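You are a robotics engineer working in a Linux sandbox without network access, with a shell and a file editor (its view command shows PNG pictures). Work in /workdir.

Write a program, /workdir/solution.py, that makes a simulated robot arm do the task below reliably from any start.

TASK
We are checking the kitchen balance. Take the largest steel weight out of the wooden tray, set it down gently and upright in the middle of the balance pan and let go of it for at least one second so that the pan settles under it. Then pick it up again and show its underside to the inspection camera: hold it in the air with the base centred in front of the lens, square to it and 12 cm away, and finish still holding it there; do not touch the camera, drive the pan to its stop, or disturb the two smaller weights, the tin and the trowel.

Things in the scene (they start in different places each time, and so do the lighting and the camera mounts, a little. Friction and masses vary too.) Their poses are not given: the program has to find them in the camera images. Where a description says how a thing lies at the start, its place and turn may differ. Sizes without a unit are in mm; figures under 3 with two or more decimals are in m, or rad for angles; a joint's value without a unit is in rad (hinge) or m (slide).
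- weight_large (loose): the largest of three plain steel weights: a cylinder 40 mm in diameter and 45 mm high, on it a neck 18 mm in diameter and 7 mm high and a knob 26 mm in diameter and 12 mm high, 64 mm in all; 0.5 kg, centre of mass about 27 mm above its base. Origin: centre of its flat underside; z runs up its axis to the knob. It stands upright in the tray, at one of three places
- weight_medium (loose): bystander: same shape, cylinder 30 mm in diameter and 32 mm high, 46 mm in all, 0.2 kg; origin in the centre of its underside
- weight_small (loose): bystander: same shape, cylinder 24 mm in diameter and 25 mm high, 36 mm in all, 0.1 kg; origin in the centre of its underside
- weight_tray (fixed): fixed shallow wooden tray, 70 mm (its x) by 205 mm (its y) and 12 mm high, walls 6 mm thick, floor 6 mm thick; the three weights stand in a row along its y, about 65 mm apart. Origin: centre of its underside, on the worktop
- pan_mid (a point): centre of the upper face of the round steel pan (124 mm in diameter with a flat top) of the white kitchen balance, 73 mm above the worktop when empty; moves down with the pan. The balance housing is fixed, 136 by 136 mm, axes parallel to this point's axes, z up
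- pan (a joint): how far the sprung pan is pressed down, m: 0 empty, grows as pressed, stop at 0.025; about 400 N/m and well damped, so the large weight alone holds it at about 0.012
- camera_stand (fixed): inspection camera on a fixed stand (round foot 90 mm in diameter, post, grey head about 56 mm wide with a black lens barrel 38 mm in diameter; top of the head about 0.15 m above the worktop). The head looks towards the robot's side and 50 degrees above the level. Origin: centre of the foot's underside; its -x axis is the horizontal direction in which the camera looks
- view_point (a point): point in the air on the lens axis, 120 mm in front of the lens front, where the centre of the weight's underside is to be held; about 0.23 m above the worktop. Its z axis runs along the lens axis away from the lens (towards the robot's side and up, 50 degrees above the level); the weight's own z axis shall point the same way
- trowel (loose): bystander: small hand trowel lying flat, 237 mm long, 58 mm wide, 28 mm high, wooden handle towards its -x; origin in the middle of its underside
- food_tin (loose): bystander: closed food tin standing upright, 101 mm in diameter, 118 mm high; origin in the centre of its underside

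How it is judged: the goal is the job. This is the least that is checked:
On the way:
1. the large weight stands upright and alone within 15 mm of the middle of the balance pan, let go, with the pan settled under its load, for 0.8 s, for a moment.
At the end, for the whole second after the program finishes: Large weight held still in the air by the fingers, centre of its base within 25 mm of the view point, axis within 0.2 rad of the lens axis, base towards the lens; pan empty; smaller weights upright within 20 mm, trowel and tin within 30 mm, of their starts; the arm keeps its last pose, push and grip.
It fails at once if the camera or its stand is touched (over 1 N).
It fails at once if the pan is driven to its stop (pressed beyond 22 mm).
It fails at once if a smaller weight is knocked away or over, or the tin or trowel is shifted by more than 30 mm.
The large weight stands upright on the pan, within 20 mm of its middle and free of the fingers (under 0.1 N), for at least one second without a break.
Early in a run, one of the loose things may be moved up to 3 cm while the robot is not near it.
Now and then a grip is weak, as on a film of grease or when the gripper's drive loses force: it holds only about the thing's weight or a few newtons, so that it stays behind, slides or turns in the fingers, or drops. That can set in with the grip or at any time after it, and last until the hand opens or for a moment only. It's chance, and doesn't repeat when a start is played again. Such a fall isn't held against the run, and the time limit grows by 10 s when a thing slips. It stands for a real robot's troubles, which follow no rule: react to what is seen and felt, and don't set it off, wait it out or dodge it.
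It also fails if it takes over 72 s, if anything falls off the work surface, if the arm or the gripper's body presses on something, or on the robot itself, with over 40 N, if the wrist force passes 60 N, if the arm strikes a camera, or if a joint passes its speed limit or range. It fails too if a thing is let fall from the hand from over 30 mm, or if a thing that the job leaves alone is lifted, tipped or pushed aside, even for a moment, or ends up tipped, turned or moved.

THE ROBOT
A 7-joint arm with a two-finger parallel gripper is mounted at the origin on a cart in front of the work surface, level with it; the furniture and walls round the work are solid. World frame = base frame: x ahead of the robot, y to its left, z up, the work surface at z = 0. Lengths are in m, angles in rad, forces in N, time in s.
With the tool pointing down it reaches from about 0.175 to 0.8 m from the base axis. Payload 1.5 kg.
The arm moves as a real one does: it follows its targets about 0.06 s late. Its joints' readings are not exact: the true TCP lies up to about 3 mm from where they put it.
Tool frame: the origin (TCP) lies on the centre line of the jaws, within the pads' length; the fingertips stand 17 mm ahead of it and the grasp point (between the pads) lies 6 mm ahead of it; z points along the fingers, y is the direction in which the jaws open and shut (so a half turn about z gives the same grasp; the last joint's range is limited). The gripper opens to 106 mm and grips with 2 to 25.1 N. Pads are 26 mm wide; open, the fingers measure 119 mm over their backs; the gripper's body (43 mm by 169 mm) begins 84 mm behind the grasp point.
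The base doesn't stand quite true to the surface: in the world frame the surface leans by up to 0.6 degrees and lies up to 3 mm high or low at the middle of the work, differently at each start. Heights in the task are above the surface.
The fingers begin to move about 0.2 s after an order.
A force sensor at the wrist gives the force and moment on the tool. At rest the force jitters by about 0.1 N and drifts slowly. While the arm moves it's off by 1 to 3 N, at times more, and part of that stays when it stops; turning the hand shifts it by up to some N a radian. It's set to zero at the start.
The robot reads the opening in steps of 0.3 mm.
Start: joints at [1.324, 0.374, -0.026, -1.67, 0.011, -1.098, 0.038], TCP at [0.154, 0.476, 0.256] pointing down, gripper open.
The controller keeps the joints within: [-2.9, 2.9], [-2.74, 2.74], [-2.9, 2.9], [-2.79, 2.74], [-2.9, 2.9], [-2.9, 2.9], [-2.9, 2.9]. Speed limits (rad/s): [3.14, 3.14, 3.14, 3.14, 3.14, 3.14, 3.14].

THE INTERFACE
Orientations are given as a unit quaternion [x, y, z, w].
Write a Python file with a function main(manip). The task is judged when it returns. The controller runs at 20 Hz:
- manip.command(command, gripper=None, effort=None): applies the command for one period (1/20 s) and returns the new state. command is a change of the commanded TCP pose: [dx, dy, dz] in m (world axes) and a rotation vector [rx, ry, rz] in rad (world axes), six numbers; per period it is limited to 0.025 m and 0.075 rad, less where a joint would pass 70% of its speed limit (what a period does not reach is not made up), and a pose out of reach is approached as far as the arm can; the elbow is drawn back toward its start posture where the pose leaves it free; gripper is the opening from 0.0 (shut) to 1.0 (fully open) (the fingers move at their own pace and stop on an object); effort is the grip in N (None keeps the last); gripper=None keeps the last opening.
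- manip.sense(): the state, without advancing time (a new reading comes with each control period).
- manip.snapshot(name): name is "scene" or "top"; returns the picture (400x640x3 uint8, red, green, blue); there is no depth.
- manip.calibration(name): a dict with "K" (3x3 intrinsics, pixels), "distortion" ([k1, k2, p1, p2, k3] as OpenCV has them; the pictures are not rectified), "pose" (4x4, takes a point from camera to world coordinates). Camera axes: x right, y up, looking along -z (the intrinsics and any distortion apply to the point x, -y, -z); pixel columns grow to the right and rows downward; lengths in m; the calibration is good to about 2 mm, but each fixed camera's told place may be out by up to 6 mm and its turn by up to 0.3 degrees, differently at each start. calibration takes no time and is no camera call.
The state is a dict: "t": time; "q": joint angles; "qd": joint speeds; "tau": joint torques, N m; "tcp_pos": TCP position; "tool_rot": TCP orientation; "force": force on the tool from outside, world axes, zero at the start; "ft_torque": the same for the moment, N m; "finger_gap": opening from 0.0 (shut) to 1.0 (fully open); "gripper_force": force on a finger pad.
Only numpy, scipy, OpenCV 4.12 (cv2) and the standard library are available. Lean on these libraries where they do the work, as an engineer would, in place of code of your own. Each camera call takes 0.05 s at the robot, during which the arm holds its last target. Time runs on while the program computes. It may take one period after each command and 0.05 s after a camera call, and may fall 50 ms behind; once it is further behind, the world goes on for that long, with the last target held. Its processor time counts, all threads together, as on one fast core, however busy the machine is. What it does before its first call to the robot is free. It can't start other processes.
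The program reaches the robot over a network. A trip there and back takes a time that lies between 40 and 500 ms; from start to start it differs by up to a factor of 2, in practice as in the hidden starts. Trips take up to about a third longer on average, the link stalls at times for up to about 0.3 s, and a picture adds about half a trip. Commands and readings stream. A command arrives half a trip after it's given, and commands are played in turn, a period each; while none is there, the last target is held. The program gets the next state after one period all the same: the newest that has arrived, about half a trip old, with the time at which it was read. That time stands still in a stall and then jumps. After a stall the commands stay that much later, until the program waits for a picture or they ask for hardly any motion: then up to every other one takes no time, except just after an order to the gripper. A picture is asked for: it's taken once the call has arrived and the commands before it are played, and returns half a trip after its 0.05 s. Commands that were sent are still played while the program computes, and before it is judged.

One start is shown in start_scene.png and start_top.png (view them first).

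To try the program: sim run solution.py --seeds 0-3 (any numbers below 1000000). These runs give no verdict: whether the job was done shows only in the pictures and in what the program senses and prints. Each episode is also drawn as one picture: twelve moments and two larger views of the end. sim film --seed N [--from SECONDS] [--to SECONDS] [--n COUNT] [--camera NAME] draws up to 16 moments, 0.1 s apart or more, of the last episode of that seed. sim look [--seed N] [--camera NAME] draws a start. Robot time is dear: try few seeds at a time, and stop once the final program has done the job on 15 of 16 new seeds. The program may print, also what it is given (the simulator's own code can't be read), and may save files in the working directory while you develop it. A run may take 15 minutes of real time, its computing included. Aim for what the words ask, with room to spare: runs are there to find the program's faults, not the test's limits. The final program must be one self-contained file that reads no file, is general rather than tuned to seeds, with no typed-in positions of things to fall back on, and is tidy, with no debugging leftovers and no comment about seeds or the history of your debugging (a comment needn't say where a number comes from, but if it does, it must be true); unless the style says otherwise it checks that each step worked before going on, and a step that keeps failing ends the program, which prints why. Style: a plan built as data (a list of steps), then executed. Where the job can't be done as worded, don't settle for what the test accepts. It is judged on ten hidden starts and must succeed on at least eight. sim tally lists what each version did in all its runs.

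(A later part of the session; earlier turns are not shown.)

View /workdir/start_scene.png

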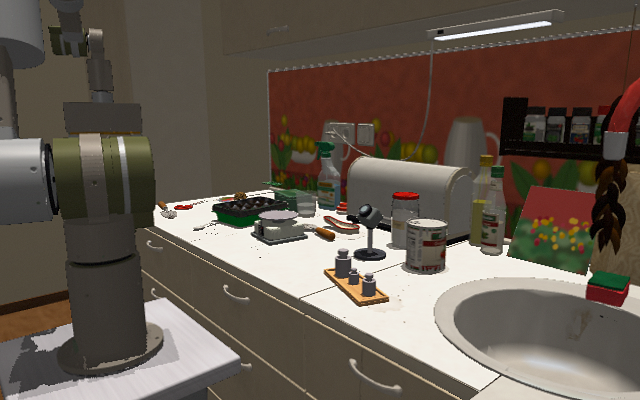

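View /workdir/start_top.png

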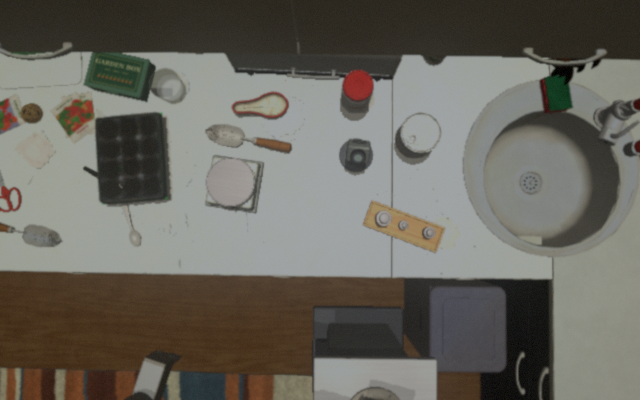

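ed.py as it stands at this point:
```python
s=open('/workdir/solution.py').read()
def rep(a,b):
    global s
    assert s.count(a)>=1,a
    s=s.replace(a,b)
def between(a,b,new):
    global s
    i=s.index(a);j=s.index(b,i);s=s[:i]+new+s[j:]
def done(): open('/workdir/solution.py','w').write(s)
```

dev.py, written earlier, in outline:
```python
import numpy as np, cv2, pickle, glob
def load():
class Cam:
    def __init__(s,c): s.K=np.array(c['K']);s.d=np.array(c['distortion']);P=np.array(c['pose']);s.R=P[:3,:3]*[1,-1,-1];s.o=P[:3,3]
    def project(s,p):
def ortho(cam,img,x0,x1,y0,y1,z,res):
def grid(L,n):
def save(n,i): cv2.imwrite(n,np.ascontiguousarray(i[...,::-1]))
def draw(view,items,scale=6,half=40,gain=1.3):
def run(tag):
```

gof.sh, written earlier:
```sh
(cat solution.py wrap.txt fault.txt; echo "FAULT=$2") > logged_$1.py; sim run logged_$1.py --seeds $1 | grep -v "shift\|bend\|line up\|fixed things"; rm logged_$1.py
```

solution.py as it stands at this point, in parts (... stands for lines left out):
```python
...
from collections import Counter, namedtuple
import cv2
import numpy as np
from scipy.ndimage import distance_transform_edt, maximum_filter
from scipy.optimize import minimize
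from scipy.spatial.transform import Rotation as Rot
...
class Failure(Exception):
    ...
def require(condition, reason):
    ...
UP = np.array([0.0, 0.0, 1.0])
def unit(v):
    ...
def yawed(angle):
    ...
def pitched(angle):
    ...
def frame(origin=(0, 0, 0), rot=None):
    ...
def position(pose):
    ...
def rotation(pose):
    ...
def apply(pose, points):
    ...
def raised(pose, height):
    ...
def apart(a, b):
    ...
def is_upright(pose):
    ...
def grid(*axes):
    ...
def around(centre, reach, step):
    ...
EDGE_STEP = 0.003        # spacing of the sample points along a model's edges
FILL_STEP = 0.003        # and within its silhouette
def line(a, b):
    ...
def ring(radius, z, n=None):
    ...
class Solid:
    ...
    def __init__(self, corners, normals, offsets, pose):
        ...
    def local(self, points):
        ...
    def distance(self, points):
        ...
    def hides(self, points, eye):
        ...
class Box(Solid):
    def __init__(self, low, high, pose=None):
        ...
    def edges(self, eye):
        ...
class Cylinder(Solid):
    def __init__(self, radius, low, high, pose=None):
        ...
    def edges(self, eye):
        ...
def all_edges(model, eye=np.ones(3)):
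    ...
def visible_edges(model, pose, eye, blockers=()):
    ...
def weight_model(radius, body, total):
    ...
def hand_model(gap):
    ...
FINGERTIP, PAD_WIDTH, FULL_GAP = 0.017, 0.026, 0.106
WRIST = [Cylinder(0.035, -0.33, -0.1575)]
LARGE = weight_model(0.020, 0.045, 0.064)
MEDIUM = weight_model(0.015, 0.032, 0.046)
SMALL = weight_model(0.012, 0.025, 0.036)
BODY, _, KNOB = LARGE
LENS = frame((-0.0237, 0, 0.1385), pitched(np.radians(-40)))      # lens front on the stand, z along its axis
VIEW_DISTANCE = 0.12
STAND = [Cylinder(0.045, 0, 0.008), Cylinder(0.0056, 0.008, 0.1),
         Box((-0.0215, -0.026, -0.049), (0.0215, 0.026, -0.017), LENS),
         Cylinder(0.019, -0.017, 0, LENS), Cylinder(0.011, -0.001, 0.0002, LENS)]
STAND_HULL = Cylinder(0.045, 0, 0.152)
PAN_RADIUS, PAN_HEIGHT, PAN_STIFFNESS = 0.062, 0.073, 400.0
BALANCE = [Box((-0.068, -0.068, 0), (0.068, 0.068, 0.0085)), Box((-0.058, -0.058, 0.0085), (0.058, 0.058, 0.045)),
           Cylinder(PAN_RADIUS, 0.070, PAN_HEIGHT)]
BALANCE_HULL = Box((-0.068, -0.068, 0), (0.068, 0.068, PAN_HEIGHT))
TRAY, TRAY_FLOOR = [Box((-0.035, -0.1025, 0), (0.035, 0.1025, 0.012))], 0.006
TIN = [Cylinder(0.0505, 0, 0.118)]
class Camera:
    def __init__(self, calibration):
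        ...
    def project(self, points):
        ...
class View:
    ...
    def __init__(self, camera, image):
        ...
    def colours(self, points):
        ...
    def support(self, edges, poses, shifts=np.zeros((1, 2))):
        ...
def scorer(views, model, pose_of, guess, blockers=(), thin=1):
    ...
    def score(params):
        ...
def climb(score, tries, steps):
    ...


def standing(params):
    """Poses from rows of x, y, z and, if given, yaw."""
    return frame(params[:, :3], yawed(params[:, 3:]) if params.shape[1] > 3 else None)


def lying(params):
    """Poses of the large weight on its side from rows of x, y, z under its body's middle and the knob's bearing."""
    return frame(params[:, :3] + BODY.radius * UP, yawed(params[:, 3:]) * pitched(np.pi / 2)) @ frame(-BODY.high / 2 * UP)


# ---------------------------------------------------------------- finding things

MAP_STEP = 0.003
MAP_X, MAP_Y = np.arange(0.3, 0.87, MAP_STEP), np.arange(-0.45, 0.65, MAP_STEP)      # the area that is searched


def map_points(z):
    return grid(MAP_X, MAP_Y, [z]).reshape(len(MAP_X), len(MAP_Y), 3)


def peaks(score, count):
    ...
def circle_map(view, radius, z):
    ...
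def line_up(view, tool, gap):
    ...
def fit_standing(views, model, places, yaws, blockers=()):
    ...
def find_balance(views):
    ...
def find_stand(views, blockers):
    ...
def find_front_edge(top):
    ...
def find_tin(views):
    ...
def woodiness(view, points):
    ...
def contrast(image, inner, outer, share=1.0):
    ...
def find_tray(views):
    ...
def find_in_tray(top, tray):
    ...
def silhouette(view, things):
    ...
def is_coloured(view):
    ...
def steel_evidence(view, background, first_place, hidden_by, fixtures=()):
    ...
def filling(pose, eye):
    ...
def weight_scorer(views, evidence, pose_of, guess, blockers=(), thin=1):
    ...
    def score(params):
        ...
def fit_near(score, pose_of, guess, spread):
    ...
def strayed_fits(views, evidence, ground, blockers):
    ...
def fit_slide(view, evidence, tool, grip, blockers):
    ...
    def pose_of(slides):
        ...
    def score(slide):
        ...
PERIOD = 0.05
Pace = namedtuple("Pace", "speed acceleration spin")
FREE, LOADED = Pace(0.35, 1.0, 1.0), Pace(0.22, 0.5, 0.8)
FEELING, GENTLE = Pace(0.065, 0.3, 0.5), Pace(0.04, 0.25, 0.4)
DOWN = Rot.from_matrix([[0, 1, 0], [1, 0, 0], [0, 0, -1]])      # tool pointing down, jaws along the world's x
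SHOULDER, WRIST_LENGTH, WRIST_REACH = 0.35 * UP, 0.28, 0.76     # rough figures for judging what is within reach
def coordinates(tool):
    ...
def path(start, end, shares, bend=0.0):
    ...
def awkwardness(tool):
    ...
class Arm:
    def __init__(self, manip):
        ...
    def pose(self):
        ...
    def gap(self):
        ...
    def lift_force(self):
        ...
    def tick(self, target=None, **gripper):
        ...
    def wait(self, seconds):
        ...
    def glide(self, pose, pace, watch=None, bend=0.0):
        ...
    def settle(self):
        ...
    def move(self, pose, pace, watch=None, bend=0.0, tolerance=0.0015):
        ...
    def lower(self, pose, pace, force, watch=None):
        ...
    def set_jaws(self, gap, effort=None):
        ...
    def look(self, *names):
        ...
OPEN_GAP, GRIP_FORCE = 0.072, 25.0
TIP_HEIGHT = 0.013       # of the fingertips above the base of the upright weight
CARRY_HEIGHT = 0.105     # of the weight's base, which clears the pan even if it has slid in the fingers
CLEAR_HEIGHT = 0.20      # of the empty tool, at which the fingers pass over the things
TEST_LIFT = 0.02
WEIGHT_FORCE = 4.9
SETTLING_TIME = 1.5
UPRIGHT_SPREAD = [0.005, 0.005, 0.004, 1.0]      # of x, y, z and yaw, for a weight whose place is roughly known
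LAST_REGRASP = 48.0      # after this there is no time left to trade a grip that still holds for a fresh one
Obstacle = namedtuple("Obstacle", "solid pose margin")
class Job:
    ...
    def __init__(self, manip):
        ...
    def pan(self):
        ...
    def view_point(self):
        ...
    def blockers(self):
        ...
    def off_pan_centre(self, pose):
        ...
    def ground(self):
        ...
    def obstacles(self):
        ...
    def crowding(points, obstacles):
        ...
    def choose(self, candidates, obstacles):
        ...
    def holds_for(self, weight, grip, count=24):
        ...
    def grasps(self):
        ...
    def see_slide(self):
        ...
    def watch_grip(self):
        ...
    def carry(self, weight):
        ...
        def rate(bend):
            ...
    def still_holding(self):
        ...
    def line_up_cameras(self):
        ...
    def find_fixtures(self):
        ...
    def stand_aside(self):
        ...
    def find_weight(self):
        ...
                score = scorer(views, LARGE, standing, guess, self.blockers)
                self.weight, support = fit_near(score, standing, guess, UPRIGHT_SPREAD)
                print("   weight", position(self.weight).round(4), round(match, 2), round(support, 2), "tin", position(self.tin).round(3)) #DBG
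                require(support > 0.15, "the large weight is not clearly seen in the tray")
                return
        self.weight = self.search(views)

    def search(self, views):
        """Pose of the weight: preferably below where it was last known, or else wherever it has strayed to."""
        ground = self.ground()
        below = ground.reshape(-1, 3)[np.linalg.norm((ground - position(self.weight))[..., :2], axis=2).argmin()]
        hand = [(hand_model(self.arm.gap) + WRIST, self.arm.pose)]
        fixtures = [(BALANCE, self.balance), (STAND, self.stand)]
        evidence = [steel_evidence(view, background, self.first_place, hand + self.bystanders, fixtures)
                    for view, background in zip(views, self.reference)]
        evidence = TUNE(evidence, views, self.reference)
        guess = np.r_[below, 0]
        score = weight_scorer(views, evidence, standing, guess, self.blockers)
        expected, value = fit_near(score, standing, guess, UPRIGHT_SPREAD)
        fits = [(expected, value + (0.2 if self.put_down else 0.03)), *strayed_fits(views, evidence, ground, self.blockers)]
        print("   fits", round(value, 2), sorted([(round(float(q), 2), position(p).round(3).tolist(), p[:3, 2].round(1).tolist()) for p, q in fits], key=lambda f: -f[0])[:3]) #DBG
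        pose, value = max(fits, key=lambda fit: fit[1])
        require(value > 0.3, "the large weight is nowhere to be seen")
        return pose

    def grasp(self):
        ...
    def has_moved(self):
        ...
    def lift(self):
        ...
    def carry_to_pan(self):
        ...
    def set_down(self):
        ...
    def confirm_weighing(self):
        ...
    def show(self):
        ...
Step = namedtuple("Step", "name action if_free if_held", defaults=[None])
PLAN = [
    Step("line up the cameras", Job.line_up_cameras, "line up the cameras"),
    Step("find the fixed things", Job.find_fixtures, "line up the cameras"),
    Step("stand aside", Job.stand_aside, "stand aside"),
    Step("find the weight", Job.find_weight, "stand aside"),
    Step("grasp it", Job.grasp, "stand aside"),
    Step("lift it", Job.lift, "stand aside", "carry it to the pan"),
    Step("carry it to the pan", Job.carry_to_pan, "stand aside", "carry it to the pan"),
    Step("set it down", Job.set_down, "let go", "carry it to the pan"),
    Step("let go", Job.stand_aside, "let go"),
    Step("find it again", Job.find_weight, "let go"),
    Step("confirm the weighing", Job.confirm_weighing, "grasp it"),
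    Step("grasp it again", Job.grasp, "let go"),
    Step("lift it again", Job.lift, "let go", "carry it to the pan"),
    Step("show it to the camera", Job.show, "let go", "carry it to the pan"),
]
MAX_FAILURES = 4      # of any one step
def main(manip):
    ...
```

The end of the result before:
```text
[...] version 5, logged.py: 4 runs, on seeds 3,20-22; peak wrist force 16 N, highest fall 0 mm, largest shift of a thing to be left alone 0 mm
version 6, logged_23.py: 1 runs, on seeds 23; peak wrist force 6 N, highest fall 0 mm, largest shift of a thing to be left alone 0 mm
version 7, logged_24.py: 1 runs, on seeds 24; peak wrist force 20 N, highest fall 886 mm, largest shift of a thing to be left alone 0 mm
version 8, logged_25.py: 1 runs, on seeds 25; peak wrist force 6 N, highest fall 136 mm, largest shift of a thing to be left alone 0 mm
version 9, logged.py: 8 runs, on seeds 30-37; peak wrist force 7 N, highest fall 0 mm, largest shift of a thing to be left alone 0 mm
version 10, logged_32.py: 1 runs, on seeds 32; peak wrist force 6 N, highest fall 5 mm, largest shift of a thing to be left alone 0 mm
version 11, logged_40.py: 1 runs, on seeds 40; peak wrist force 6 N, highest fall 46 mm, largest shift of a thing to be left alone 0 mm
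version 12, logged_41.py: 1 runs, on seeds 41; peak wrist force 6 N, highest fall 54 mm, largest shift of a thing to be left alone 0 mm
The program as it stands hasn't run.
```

```bash
cd /workdir && sed -n 745,772p solution.py; sed -n 998,1050p solution.py; cat fault.txt
```

```text
        pairs = []
        for lean, floor_gap, jaws in grid([0.8, 0.55, 0.3, 0], [0.005, 0.011], [-np.pi / 2, np.pi / 2]):
            rot = heading * pitched(lean) * yawed(jaws) * DOWN
            overlap = (BODY.radius - floor_gap - PAD_WIDTH / 2 * np.sin(lean)) / np.cos(lean)
            tool = frame(middle + rot.apply(UP) * (max(overlap, 0.006) - FINGERTIP), rot)
            later = min(awkwardness(t) for _, t in self.holds_for(goal, np.linalg.inv(tool) @ self.weight, 12))
            pairs.append((later - 2 * lean + 100 * floor_gap, tool))
        return pairs

    # ---- actions that several steps share

    def see_slide(self):
        """How far the weight is seen to have slid in the fingers since it was grasped."""
        (view,), tool = self.arm.look("scene"), self.arm.pose
        things = [*self.bystanders, (hand_model(self.arm.gap), tool)]
        evidence = steel_evidence(view, self.reference[1], self.first_place, things)
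        evidence[silhouette(view, [(BALANCE, self.balance)]) & (evidence > 0)] = 0      # shadow on it looks like steel
        print("   slide", round(fit_slide(view, evidence, tool, self.taken, things), 3)) #DBG
        return fit_slide(view, evidence, tool, self.taken, things)

    def watch_grip(self):
        require(abs(self.arm.gap - self.held_gap) < 0.002, "the weight slipped in the fingers")

    def carry(self, weight):
        """Take the held weight to a pose: up to carrying height first, then on a curve that keeps clear of the
        things and, in case it drops, away from the smaller weights and the worktop's edge."""
        arm = self.arm
        lowest = apply(arm.target @ self.grip, all_edges(LARGE)[0])[:, 2].min()
    Step("grasp it again", Job.grasp, "let go"),
    Step("lift it again", Job.lift, "let go", "carry it to the pan"),
    Step("show it to the camera", Job.show, "let go", "carry it to the pan"),
]
MAX_FAILURES = 4      # of any one step


def main(manip):
    job, failures = Job(manip), Counter()
    names = [step.name for step in PLAN]
    index = 0
    while index < len(PLAN):
        step = PLAN[index]
        print(round(job.arm.state["t"], 1), step.name) #DBG
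        try:
            step.action(job)
            index += 1
        except Failure as failure:
            failures[step.name] += 1
            print(f"{job.arm.state['t']:.1f} s: '{step.name}' failed: {failure}")
            if failures[step.name] >= MAX_FAILURES:
                print(f"Giving up: '{step.name}' has failed {MAX_FAILURES} times.")
                return
            index = names.index(step.if_held if job.still_holding() and step.if_held else step.if_free)
    print(f"{job.arm.state['t']:.1f} s: the weight has been weighed and is held in front of the lens.")


_now={'step':None,'n':0}
def _mk(st):
    def act(job):
        _now['step']=st.name;_now['n']=0;return st.action(job)
    return st._replace(action=act)
PLAN=[_mk(st) for st in PLAN]
_cmd=_Log.command
_f={'state':0,'left':0}
def _command(s,c,**k):
    step,delay,dur,eff,mask=FAULT
    _now['n']+=1
    if _f['state']==0 and _now['step']==step and _now['n']>=delay*20:
        _f['state']=1;_f['left']=round(dur*20);print('   ## fault on',s.m.sense()['t'])
    if _f['state']==1:
        _f['left']-=1
        if _f['left']<0 or (k.get('gripper') or 0)>.5:
            _f['state']=2
            if k.get('gripper') is None: k['gripper']=0.0
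            k['effort']=25.0
        elif eff==0: k['gripper']=.45
        else: k['effort']=eff
    st=_cmd(s,c,**k)
    if mask and _f['state']==1: st=dict(st,gripper_force=25.0)
    return st
_Log.command=_command
```

```bash
cd /workdir && cat > e1.py <<'EOF'
from ed import *
import ed
rep("""        evidence = TUNE(evidence, views, self.reference)
""","""        shadow = views[0].image.mean(2) < 0.7 * self.reference[0].image.mean(2)      # from above, steel is bright
        evidence[0][shadow & (evidence[0] > 0)] = 0
""")
rep("(0.2 if self.put_down else 0.03)","(0.35 if self.put_down else 0.03)")
rep("require(value > 0.3, \"the large weight is nowhere","require(value > 0.45, \"the large weight is nowhere")
rep("""        print("   slide", round(fit_slide(view, evidence, tool, self.taken, things), 3)) #DBG
        return fit_slide(view, evidence, tool, self.taken, things)
""","""        slide = fit_slide(view, evidence, tool, self.taken, things)
        print("   slide", round(slide, 3)) #DBG
        return slide
""")
done()
EOF
python e1.py
cat > t13.py <<'EOF'
import dev,time,pickle,glob,sys,io,contextlib
from solution import *
from multiprocessing import Pool
np.set_printoptions(precision=3,suppress=True,linewidth=200)
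class A: pass
def job(V):
    j=Job.__new__(Job);j.arm=A();j.reference=[V[0][0],V[1][0]];j.load=4.9;j.touched=True;j.put_down=False
    with contextlib.redirect_stdout(io.StringIO()): j.find_fixtures()
    return j
def one(f):
    d,V=dev.run(f[7:-4]);j=job(V);out=[f]
    for k in range(6,len(V)):
        v,T,g=V[k];n=d['shots'][k][0]
        if n=='scene' and abs(g-.04)<.003:
            j.arm.pose=T;j.arm.gap=g;j.arm.look=lambda *a:[v];o=[]
            for z in(.03,.02,.01):
                j.taken=frame((0,0,z),DOWN);t=time.process_time()
                with contextlib.redirect_stdout(io.StringIO()): o.append(j.see_slide())
            out.append(f'  {k:2d} z={T[2,3]:.2f} tilt={T[2,2]:.2f} {np.array(o)*1000} {time.process_time()-t:.2f}')
    return '\n'.join(out)
with Pool(4) as p: print('\n'.join(p.map(one,sorted(glob.glob('data/r_*')))))
EOF
OMP_NUM_THREADS=1 python t13.py
```

```text
data/r_16314.pkl
   7 z=0.06 tilt=-1.00 [-1.  7. 19.] 0.25
   8 z=0.13 tilt=-1.00 [-1.  9. 19.] 0.24
  11 z=0.13 tilt=-1.00 [-4.  6. 16.] 0.23
  13 z=0.25 tilt=-0.77 [ 0. 10. 20.] 0.24
  15 z=0.25 tilt=-0.77 [ 0. 10. 20.] 0.23
data/r_33677.pkl
   7 z=0.06 tilt=-1.00 [-1.  4. 14.] 0.23
  10 z=0.05 tilt=-0.96 [21. 31. 41.] 0.22
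  13 z=0.12 tilt=-1.00 [0. 6. 0.] 0.23
  14 z=0.25 tilt=-0.77 [-5.  2.  1.] 0.23
  15 z=0.25 tilt=-0.77 [-5.  2. 13.] 0.22
data/r_35066.pkl
   7 z=0.05 tilt=-1.00 [-4.  6. 16.] 0.25
   8 z=0.13 tilt=-1.00 [-4.  6. 16.] 0.24
  11 z=0.12 tilt=-1.00 [-4.  6. 16.] 0.24
  13 z=0.25 tilt=-0.77 [ 0. 10. 20.] 0.23
  15 z=0.25 tilt=-0.77 [ 0. 10. 20.] 0.23
data/r_35856.pkl
   7 z=0.06 tilt=-1.00 [ 0. 10. 20.] 0.24
   8 z=0.13 tilt=-1.00 [ 0. 10. 20.] 0.22
  11 z=0.13 tilt=-1.00 [ 3. 13. 23.] 0.22
  12 z=0.25 tilt=-0.77 [ 4. 14. 24.] 0.23
  13 z=0.25 tilt=-0.77 [ 4. 14. 24.] 0.22
data/r_44262.pkl
   7 z=0.06 tilt=-1.00 [ 3. 13. 23.] 0.24
   8 z=0.13 tilt=-1.00 [ 1. 13. 23.] 0.24
  11 z=0.13 tilt=-1.00 [ 5. 15. 25.] 0.24
  14 z=0.05 tilt=-0.85 [48. 49. -2.] 0.22
  16 z=0.24 tilt=0.15 [-5. -5.  0.] 0.24
  18 z=0.24 tilt=0.15 [-5. -5.  2.] 0.25
data/r_50970.pkl
   7 z=0.05 tilt=-1.00 [ 0.  9. 19.] 0.23
   8 z=0.13 tilt=-1.00 [-3.  7. 17.] 0.21
  11 z=0.12 tilt=-1.00 [ 2. 12. 22.] 0.20
  13 z=0.25 tilt=-0.77 [ 1. 12. 22.] 0.22
  15 z=0.25 tilt=-0.77 [ 2. 12. 22.] 0.22
data/r_6922.pkl
   7 z=0.06 tilt=-1.00 [ 0. 10. 20.] 0.23
data/r_70443.pkl
   7 z=0.05 tilt=-1.00 [ 0. 10. 20.] 0.24
   8 z=0.13 tilt=-1.00 [ 0. 10. 20.] 0.24
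  11 z=0.12 tilt=-1.00 [ 1. 11. 21.] 0.26
  13 z=0.25 tilt=-0.77 [-1.  9. 19.] 0.24
  15 z=0.25 tilt=-0.77 [ 1. 11. 21.] 0.23
data/r_76105.pkl
   7 z=0.06 tilt=-1.00 [ 1. 11. 21.] 0.22
   8 z=0.13 tilt=-1.00 [ 2. 12. 22.] 0.22
  11 z=0.12 tilt=-1.00 [-5.  5. 15.] 0.22
  13 z=0.25 tilt=-0.77 [-1.  9. 19.] 0.21
  15 z=0.25 tilt=-0.77 [-1.  9. 19.] 0.21
data/r_78453.pkl
   7 z=0.05 tilt=-1.00 [-4.  6. 16.] 0.21
  10 z=0.05 tilt=-0.70 [14. 24. 34.] 0.22
  13 z=0.13 tilt=-1.00 [ 4. 14. 24.] 0.22
  14 z=0.25 tilt=-0.77 [-5.  3. 15.] 0.22
  15 z=0.25 tilt=-0.77 [-5.  3. 15.] 0.22
data/r_79000.pkl
   7 z=0.06 tilt=-1.00 [ 1. 11. 21.] 0.23
   8 z=0.12 tilt=-1.00 [ 0. 10. 20.] 0.22
  11 z=0.12 tilt=-1.00 [-3.  7. 17.] 0.23
  13 z=0.25 tilt=-0.77 [-1.  9. 19.] 0.24
  15 z=0.25 tilt=-0.77 [-1.  9. 19.] 0.24
data/r_79556.pkl
   7 z=0.05 tilt=-1.00 [ 0. 10. 20.] 0.24
  10 z=0.05 tilt=-1.00 [ 0. 10. 20.] 0.21
  11 z=0.13 tilt=-1.00 [11. 21. 31.] 0.23
  12 z=0.14 tilt=-1.00 [ 8. 18. 28.] 0.25
  15 z=0.12 tilt=-1.00 [ 1. 11. 21.] 0.24
  16 z=0.25 tilt=-0.77 [ 1. 11. 21.] 0.23
  17 z=0.25 tilt=-0.77 [ 1. 11. 21.] 0.23
data/r_83922.pkl
   7 z=0.05 tilt=-1.00 [-3.  6. 17.] 0.23
   8 z=0.13 tilt=-1.00 [-2.  7. 17.] 0.21
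  11 z=0.12 tilt=-1.00 [-2.  8. 18.] 0.23
  13 z=0.25 tilt=-0.77 [-1.  9. 19.] 0.24
  15 z=0.25 tilt=-0.77 [-1.  9. 19.] 0.22
data/r_84787.pkl
   7 z=0.06 tilt=-1.00 [ 1. 11. -4.] 0.24
  10 z=0.13 tilt=-1.00 [-3.  7. 17.] 0.22
  13 z=0.13 tilt=-1.00 [-3.  7. 17.] 0.21
  14 z=0.25 tilt=-0.77 [19. 29. 39.] 0.25
  15 z=0.25 tilt=-0.77 [19. 29. 39.] 0.23
  18 z=0.12 tilt=-1.00 [ 1. 12. 22.] 0.24
data/r_89493.pkl
   7 z=0.06 tilt=-1.00 [ 2. 12. 22.] 0.21
   8 z=0.13 tilt=-1.00 [ 0. 10. 20.] 0.21
data/r_94026.pkl
   7 z=0.06 tilt=-1.00 [22. 32. 42.] 0.22
  10 z=0.06 tilt=-1.00 [ 1. 11. 21.] 0.21
  11 z=0.14 tilt=-1.00 [ 2. 12. 22.] 0.21
  14 z=0.13 tilt=-1.00 [ 1. 11. 21.] 0.22
  16 z=0.26 tilt=-0.77 [ 2. 12. 22.] 0.19
  18 z=0.25 tilt=-0.77 [ 2. 12. 22.] 0.22
data/r_97358.pkl
   7 z=0.06 tilt=-1.00 [ 2. 12. 22.] 0.22
   8 z=0.13 tilt=-1.00 [ 0.  9. 19.] 0.24
  11 z=0.12 tilt=-1.00 [ 2. 12. 22.] 0.23
  12 z=0.25 tilt=-0.77 [-3.  7. 17.] 0.22
  13 z=0.25 tilt=-0.77 [-3.  7. 17.] 0.22
```

```bash
cd /workdir && cat > t14.py <<'EOF'
import dev,time,pickle,glob,sys,io,contextlib
from solution import *
from multiprocessing import Pool
np.set_printoptions(precision=3,suppress=True,linewidth=200)
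class A: pass
def job(V):
    j=Job.__new__(Job);j.arm=A();j.reference=[V[0][0],V[1][0]];j.load=4.9;j.touched=True;j.put_down=False
    with contextlib.redirect_stdout(io.StringIO()): j.find_fixtures()
    return j
def inverted(params): return standing(params) @ frame(KNOB.high*UP, DOWN)
def one(f):
    d,V=dev.run(f[7:-4]);j=job(V);out=[]
    K=[k for k in range(6,len(V)) if d['shots'][k][0]=='top' and V[k][2]>.06 and abs(V[k][1][1,3]-j.pan[1,3])<.015]
    for k in K:
        views=[V[k][0],V[k+1][0]]
        hand=[(hand_model(V[k][2])+WRIST,V[k][1])]
        evidence=[steel_evidence(view,b,j.first_place,hand+j.bystanders,[(BALANCE,j.balance),(STAND,j.stand)]) for view,b in zip(views,j.reference)]
        shadow = views[0].image.mean(2) < 0.7 * j.reference[0].image.mean(2)
        evidence[0][shadow & (evidence[0] > 0)] = 0
        guess=np.r_[position(j.pan)-.012*UP,0];o=[]
        for po in(standing,inverted):
            p,v=fit_near(weight_scorer(views,evidence,po,guess,j.blockers),po,guess,UPRIGHT_SPREAD);o+=[v,*(position(p)-guess[:3])]
        out.append(f'{f} {k} {np.array(o)}')
    return '\n'.join(out)
with Pool(4) as p: print('\n'.join(p.map(one,sorted(glob.glob('data/r_*')))))
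EOF
OMP_NUM_THREADS=1 python t14.py
```

```text
data/r_16314.pkl 9 [ 1.212  0.001  0.    -0.003  0.716  0.001  0.001  0.06 ]
data/r_33677.pkl 11 [ 0.6   -0.001 -0.006 -0.     0.846 -0.001 -0.002  0.063]
data/r_35066.pkl 9 [ 1.025 -0.003 -0.001 -0.     0.686  0.002 -0.002  0.062]
data/r_35856.pkl 9 [ 0.96   0.002  0.002 -0.002  0.547  0.002  0.002  0.061]
data/r_44262.pkl 9 [ 0.826  0.003  0.003 -0.002  0.517  0.001 -0.     0.06 ]
data/r_50970.pkl 9 [ 1.185 -0.001 -0.003 -0.001  0.779 -0.002 -0.005  0.064]

data/r_70443.pkl 9 [ 0.8    0.002  0.001 -0.001  0.416  0.001  0.002  0.062]
data/r_76105.pkl 9 [ 1.16  -0.002 -0.003 -0.001  0.665 -0.002 -0.003  0.064]
data/r_78453.pkl 11 [ 0.764  0.002  0.001 -0.001  0.955  0.003 -0.     0.064]
data/r_79000.pkl 9 [ 1.071  0.     0.    -0.     0.675  0.001 -0.004  0.065]
data/r_79556.pkl 13 [ 1.252 -0.    -0.001 -0.001  0.815 -0.    -0.003  0.063]
data/r_83922.pkl 9 [ 0.935 -0.003  0.002  0.001  0.68  -0.003 -0.001  0.064]
data/r_84787.pkl 8 [ 1.114 -0.003  0.001 -0.001  0.83  -0.003 -0.001  0.062]
data/r_84787.pkl 11 [ 1.118 -0.003  0.001 -0.001  0.803 -0.003 -0.002  0.063]
data/r_84787.pkl 16 [ 1.058 -0.005 -0.001 -0.001  0.739 -0.004 -0.003  0.062]
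data/r_84787.pkl 19 [ 1.098 -0.003  0.    -0.002  0.787 -0.004 -0.003  0.063]
data/r_89493.pkl 9 [ 0.667 -0.    -0.     0.001  0.372  0.001 -0.002  0.064]
data/r_94026.pkl 12 [ 0.818  0.001 -0.003 -0.002  0.427  0.    -0.001  0.063]
data/r_97358.pkl 9 [ 1.14  -0.002 -0.001 -0.001  0.769 -0.002 -0.002  0.064]
```

```bash
cd /workdir && cat > e1.py <<'EOF'
from ed import *
rep('''def lying(params):
    """Poses of the large weight on its side from rows of x, y, z under its body's middle and the knob's bearing."""
    return frame(params[:, :3] + BODY.radius * UP, yawed(params[:, 3:]) * pitched(np.pi / 2)) @ frame(-BODY.high / 2 * UP)
''','''def lying(params):
    """Poses of the large weight on its side from rows of x, y, z under its body's middle and the knob's bearing."""
    middle = frame(params[:, :3] + BODY.radius * UP, yawed(params[:, 3:]) * pitched(np.pi / 2))
    return middle @ frame(-BODY.high / 2 * UP)


def upturned(params):
    """Poses of the large weight standing on its knob."""
    return standing(params) @ frame(KNOB.high * UP, pitched(np.pi))
''')
between('''        score = weight_scorer(views, evidence, standing, guess, self.blockers)
        expected,''','''        print("   fits"''','''        fits = strayed_fits(views, evidence, ground, self.blockers)
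        for pose_of in (standing, upturned):
            score = weight_scorer(views, evidence, pose_of, guess, self.blockers)
            pose, value = fit_near(score, pose_of, guess, UPRIGHT_SPREAD)
            fits.append((pose, value + (0.35 if self.put_down else 0.03)))
''')
rep('''"   fits", round(value, 2), sorted''','''"   fits", sorted''')
rep('''nowhere to be seen")
''','''nowhere to be seen")
        require(pose[2, 2] > -0.9, "the large weight stands on its knob")
''')
done()
EOF
python e1.py; ./gof.sh 40 "('carry it to the pan',1.0,99,2.0,False)"
```

```text
bash: ./gof.sh: Permission denied
```

```bash
cd /workdir && bash gof.sh 40 "('carry it to the pan',1.0,99,2.0,False)"
```

```text
seed 40: ran (61.32 s, 3.96 s of it while the program computed)
  peaks (forces smoothed over 0.04 s; joint_speed as a share of its limit): {'wrist_N': 5.89, 'joint_speed': 0.71}
  printed:
    log 33677
       edge 0.36300000000000004
       fixtures [0.5114 0.4365 0.0017] [ 0.6792  0.1031 -0.0014] [0.4817 0.0266 0.0024] [ 0.7392 -0.0806 -0.001 ] 0.57
    5.0 stand aside
    7.5 find the weight
       weight [ 0.466  -0.0356  0.01  ] 0.99 0.38 tin [ 0.739 -0.08  -0.001]
    7.8 grasp it
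       below 0.25 0.25
       gap 0.0396 25.0 [ 0.47 -0.04  0.04  0.    0.    0.   -1.33]
    12.9 lift it
       slide -0.001
       load 5.0 25.0
    14.1 carry it to the pan
       ## fault on 15.2
    15.4 s: 'carry it to the pan' failed: the weight slipped in the fingers
       stock 0.0003 0.13 0.0
    16.2 stand aside
    19.1 find the weight
       fits [(0.9, [0.425, -0.004, 0.021], [-1.0, 0.1, 0.0]), (0.86, [0.421, -0.015, 0.024], [-1.0, 0.2, 0.0]), (0.82, [0.387, 0.063, 0.02], [-0.2, -1.0, 0.0])]
    19.4 grasp it
       gap 0.0396 25.0 [ 0.4  -0.    0.03 -0.06 -0.8   0.    0.07]
    30.0 lift it
       slide -0.005
       load 5.3 25.0
    31.2 carry it to the pan
    39.1 set it down
       down -0.0024 5.45
       down 0.0085 5.08
       down 0.0189 0.74
       down 0.0213 -0.25
    43.3 let go
    47.7 find it again
       fits [(1.43, [0.514, 0.437, 0.061], [0.0, 0.0, 1.0]), (1.08, [0.514, 0.436, 0.061], [0.0, 0.0, 1.0]), (1.03, [0.513, 0.433, 0.125], [0.0, 0.0, -1.0])]
    48.0 confirm the weighing
       on pan [ 0.0022  0.0005 -0.0139]
    49.1 grasp it again
       gap 0.0396 25.0 [ 0.51  0.44  0.09  0.    0.    0.   -0.81]
    54.2 lift it again
       slide -0.002
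       load 5.08 25.0
    55.9 show it to the camera
       slide 0.001
       slide 0.001
       shown 0.001 0.0 [ 0.84  0.45 -0.59 -2.   -0.23 -0.11 -0.93] 25.0
    59.8 s: the weight has been weighed and is held in front of the lens.
seed 40 drawn, picture: /workdir/pics/film_42_40.png
1 run
```

View /workdir/pics/film_42_40.png

```bash
cd /workdir && python -c "
import dev,numpy as np
d,V=dev.run('33677')
print([(i,s[0]) for i,s in enumerate(d['shots'])])
dev.save('a.png',dev.grid([dev.crop(V[k][0],(.42,.03,.02),70,4) for k in (0,1,8,9)],2))
"
```

View /workdir/a.png

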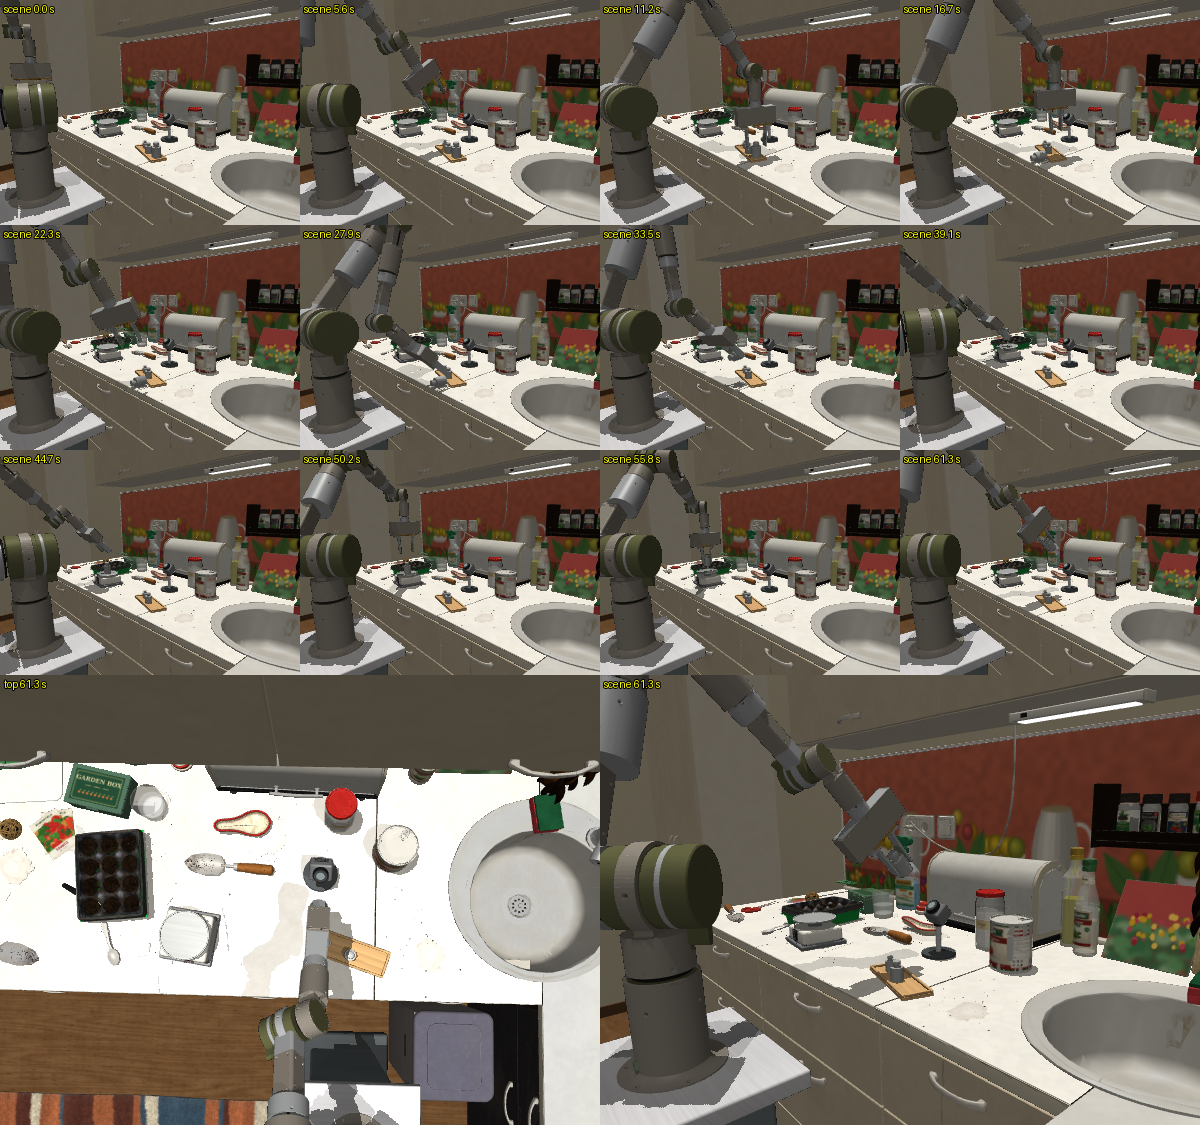

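```text
[(0, 'top'), (1, 'scene'), (2, 'top'), (3, 'scene'), (4, 'top'), (5, 'scene'), (6, 'scene'), (7, 'scene'), (8, 'top'), (9, 'scene'), (10, 'scene'), (11, 'top'), (12, 'scene'), (13, 'scene'), (14, 'scene'), (15, 'scene')]
```

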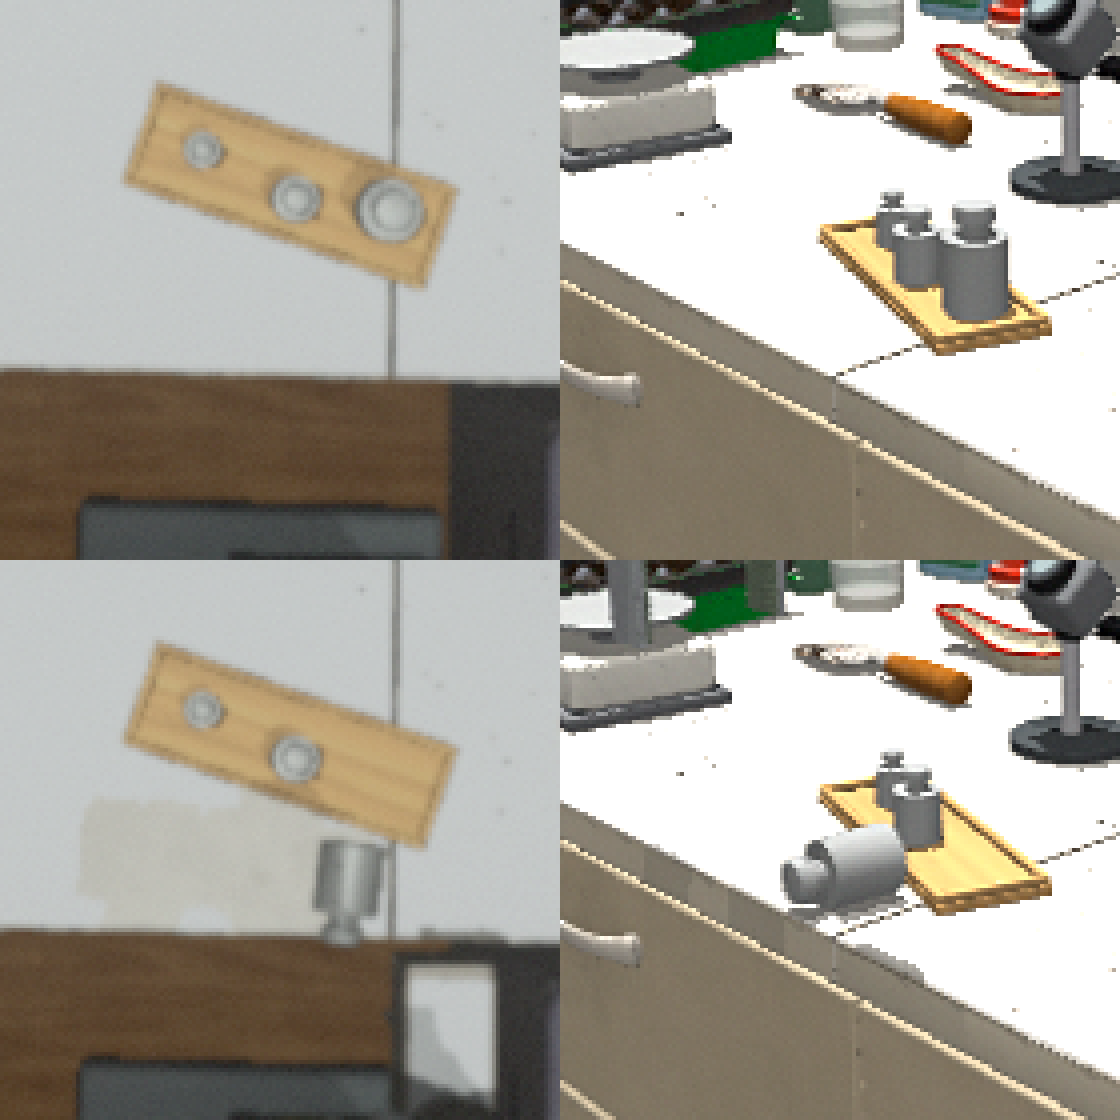

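```bash
cd /workdir && cat > e1.py <<'EOF'
from ed import *
between('''    def search(self, views):''','''        guess = np.r_[below, 0]''','''    def evidence(self, views):
        things = [(hand_model(self.arm.gap) + WRIST, self.arm.pose), *self.bystanders]
        top, scene = (steel_evidence(view, before, self.first_place, things, [(BALANCE, self.balance), (STAND, self.stand)])
                      for view, before in zip(views, self.reference))
        shadow = views[0].image.mean(2) < 0.7 * self.reference[0].image.mean(2)      # from above, steel is bright
        top[shadow & (top > 0)] = 0
        return top, scene

    def search(self, views):
        """Pose of the weight: preferably below where it was last known, or else wherever it has strayed to."""
        arm, evidence, ground = self.arm, self.evidence(views), self.ground()
        if not self.put_down:      # a second look, with the arm elsewhere, tells the arm's shadow from the weight
            sideways = np.copysign(0.18, self.stand[1, 3] - arm.target[1, 3])
            arm.move(frame((0, sideways, 0)) @ arm.target, FREE, tolerance=0.01)
            evidence = [np.where(b < 0, b, a) for a, b in zip(evidence, self.evidence(arm.look()))]
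        below = ground.reshape(-1, 3)[np.linalg.norm((ground - position(self.weight))[..., :2], axis=2).argmin()]
''')
rep('''        top, scene = (steel_evidence(view, before, self.first_place, things, [(BALANCE, self.balance), (STAND, self.stand)])
''','''        fixtures = [(BALANCE, self.balance), (STAND, self.stand)]
        top, scene = (steel_evidence(view, before, self.first_place, things, fixtures)
''')
rep('''    def evidence(self, views):
''','''    def evidence(self, views):
        """Where each of the two views seems to show the weight."""
''')
done()
EOF
python e1.py; bash gof.sh 41 "('carry it to the pan',2.2,99,2.0,False)" & bash gof.sh 32 "('show it to the camera',1.5,0.35,2.0,True)"; wait
```

```text
seed 41: ran (65.29 s, 4.42 s of it while the program computed)
  peaks (forces smoothed over 0.04 s; joint_speed as a share of its limit): {'wrist_N': 6.36, 'joint_speed': 0.39}
  printed:
    log 78453
       edge 0.36300000000000004
       fixtures [ 0.6417 -0.1064  0.0037] [ 0.7007  0.0802 -0.0012] [ 0.4983  0.227  -0.0021] [ 0.8321 -0.146   0.0015] 0.55
    4.6 stand aside
    7.3 find the weight
       weight [0.4809 0.2939 0.004 ] 0.99 0.4 tin [ 0.833 -0.146  0.001]
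    7.6 grasp it
       below 0.28 0.28
       gap 0.0396 25.0 [ 0.48  0.29  0.03  0.    0.    0.   -1.32]
    13.2 lift it
       slide -0.002
       load 4.89 25.0
    14.5 carry it to the pan
       ## fault on 16.8417
    17.1 s: 'carry it to the pan' failed: the weight slipped in the fingers
       stock 0.0003 -0.13 0.0
    17.9 stand aside
    20.7 find the weight
       fits [(1.25, [0.436, 0.121, 0.021], [-1.0, -0.2, 0.0]), (1.24, [0.436, 0.121, 0.02], [-1.0, -0.2, 0.0]), (1.08, [0.436, 0.12, 0.021], [-1.0, -0.2, 0.0])]
    22.9 grasp it
       gap 0.0396 25.0 [ 0.41  0.11  0.03  0.18 -0.78  0.    0.04]
    30.8 lift it
       slide -0.002
       load 5.01 25.0
    32.1 carry it to the pan
    39.8 set it down
       down -0.0021 5.14
       down 0.0085 2.13
       down 0.0138 -0.18
    43.2 let go
    51.6 find it again
       fits [(1.53, [0.642, -0.106, 0.065], [0.0, 0.0, 1.0]), (1.18, [0.642, -0.106, 0.065], [0.0, 0.0, 1.0]), (1.13, [0.642, -0.107, 0.065], [0.0, 0.0, 1.0])]
    51.9 confirm the weighing
       on pan [ 0.0004 -0.     -0.012 ]
    53.2 grasp it again
       gap 0.0396 25.0 [ 0.64 -0.11  0.09  0.    0.    0.   -1.65]
    58.8 lift it again
       slide 0.0
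       load 4.52 25.0
    60.3 show it to the camera
       slide -0.001
       slide -0.001
       shown 0.001 0.001 [ 0.76  0.47 -0.56 -1.95 -0.1  -0.13 -1.06] 25.0
    63.8 s: the weight has been weighed and is held in front of the lens.
seed 41 drawn, picture: /workdir/pics/film_44_41.png
1 run
seed 32: ran (60.78 s, 4.23 s of it while the program computed)
  peaks (forces smoothed over 0.04 s; joint_speed as a share of its limit): {'wrist_N': 5.68, 'joint_speed': 0.38}
  printed:
    log 84787
       edge 0.36000000000000004
       fixtures [0.528  0.4377 0.0025] [6.074e-01 2.360e-01 5.000e-04] [ 0.4745 -0.0796  0.0009] [ 0.7157 -0.0689  0.    ] 0.55
    5.1 stand aside
    8.0 find the weight
       weight [ 0.4564 -0.0207  0.0086] 0.99 0.4 tin [ 0.716 -0.069 -0.   ]
    8.4 grasp it
       below 0.31 0.31
       gap 0.0396 25.0 [ 0.46 -0.02  0.04  0.    0.    0.   -1.85]
    13.7 lift it
       slide 0.001
       load 5.07 25.0
    15.0 carry it to the pan
    19.6 set it down
       down -0.0022 5.1
       down 0.0083 1.47
       down 0.0122 0.02
    23.1 let go
    26.2 find it again
       fits [(1.42, [0.525, 0.438, 0.063], [0.0, 0.0, 1.0]), (1.18, [0.525, 0.436, 0.126], [0.0, 0.0, -1.0]), (1.08, [0.525, 0.437, 0.063], [0.0, 0.0, 1.0])]
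    26.6 confirm the weighing
       on pan [-0.0026  0.0002 -0.0127]
    27.5 grasp it again
       gap 0.0396 25.0 [ 0.53  0.44  0.09  0.    0.    0.   -1.21]
    33.0 lift it again
       slide -0.002
       load 4.99 25.0
    34.6 show it to the camera
       ## fault on 36.3167
    36.5 s: 'show it to the camera' failed: the weight slipped in the fingers
       stock 0.0003 0.09 0.0
    37.3 let go
    39.9 find it again
       fits [(1.11, [0.387, 0.081, 0.022], [0.8, 0.6, 0.0]), (1.1, [0.387, 0.08, 0.022], [0.8, 0.6, 0.0]), (1.08, [0.387, 0.081, 0.022], [0.8, 0.6, 0.0])]
    42.2 confirm the weighing
    42.2 grasp it again
       gap 0.0396 25.0 [ 0.41  0.1   0.03 -0.32  0.45  0.   -0.38]
    49.5 lift it again
       slide -0.001
       load 5.02 25.0
    50.7 show it to the camera
       slide 0.0
       slide 0.0
       shown 0.0002 0.001 [-0.26  0.54  0.55 -1.54  0.37 -1.36 -2.81] 25.0
    59.3 s: the weight has been weighed and is held in front of the lens.
seed 32 drawn, picture: /workdir/pics/film_43_32.png
1 run
```

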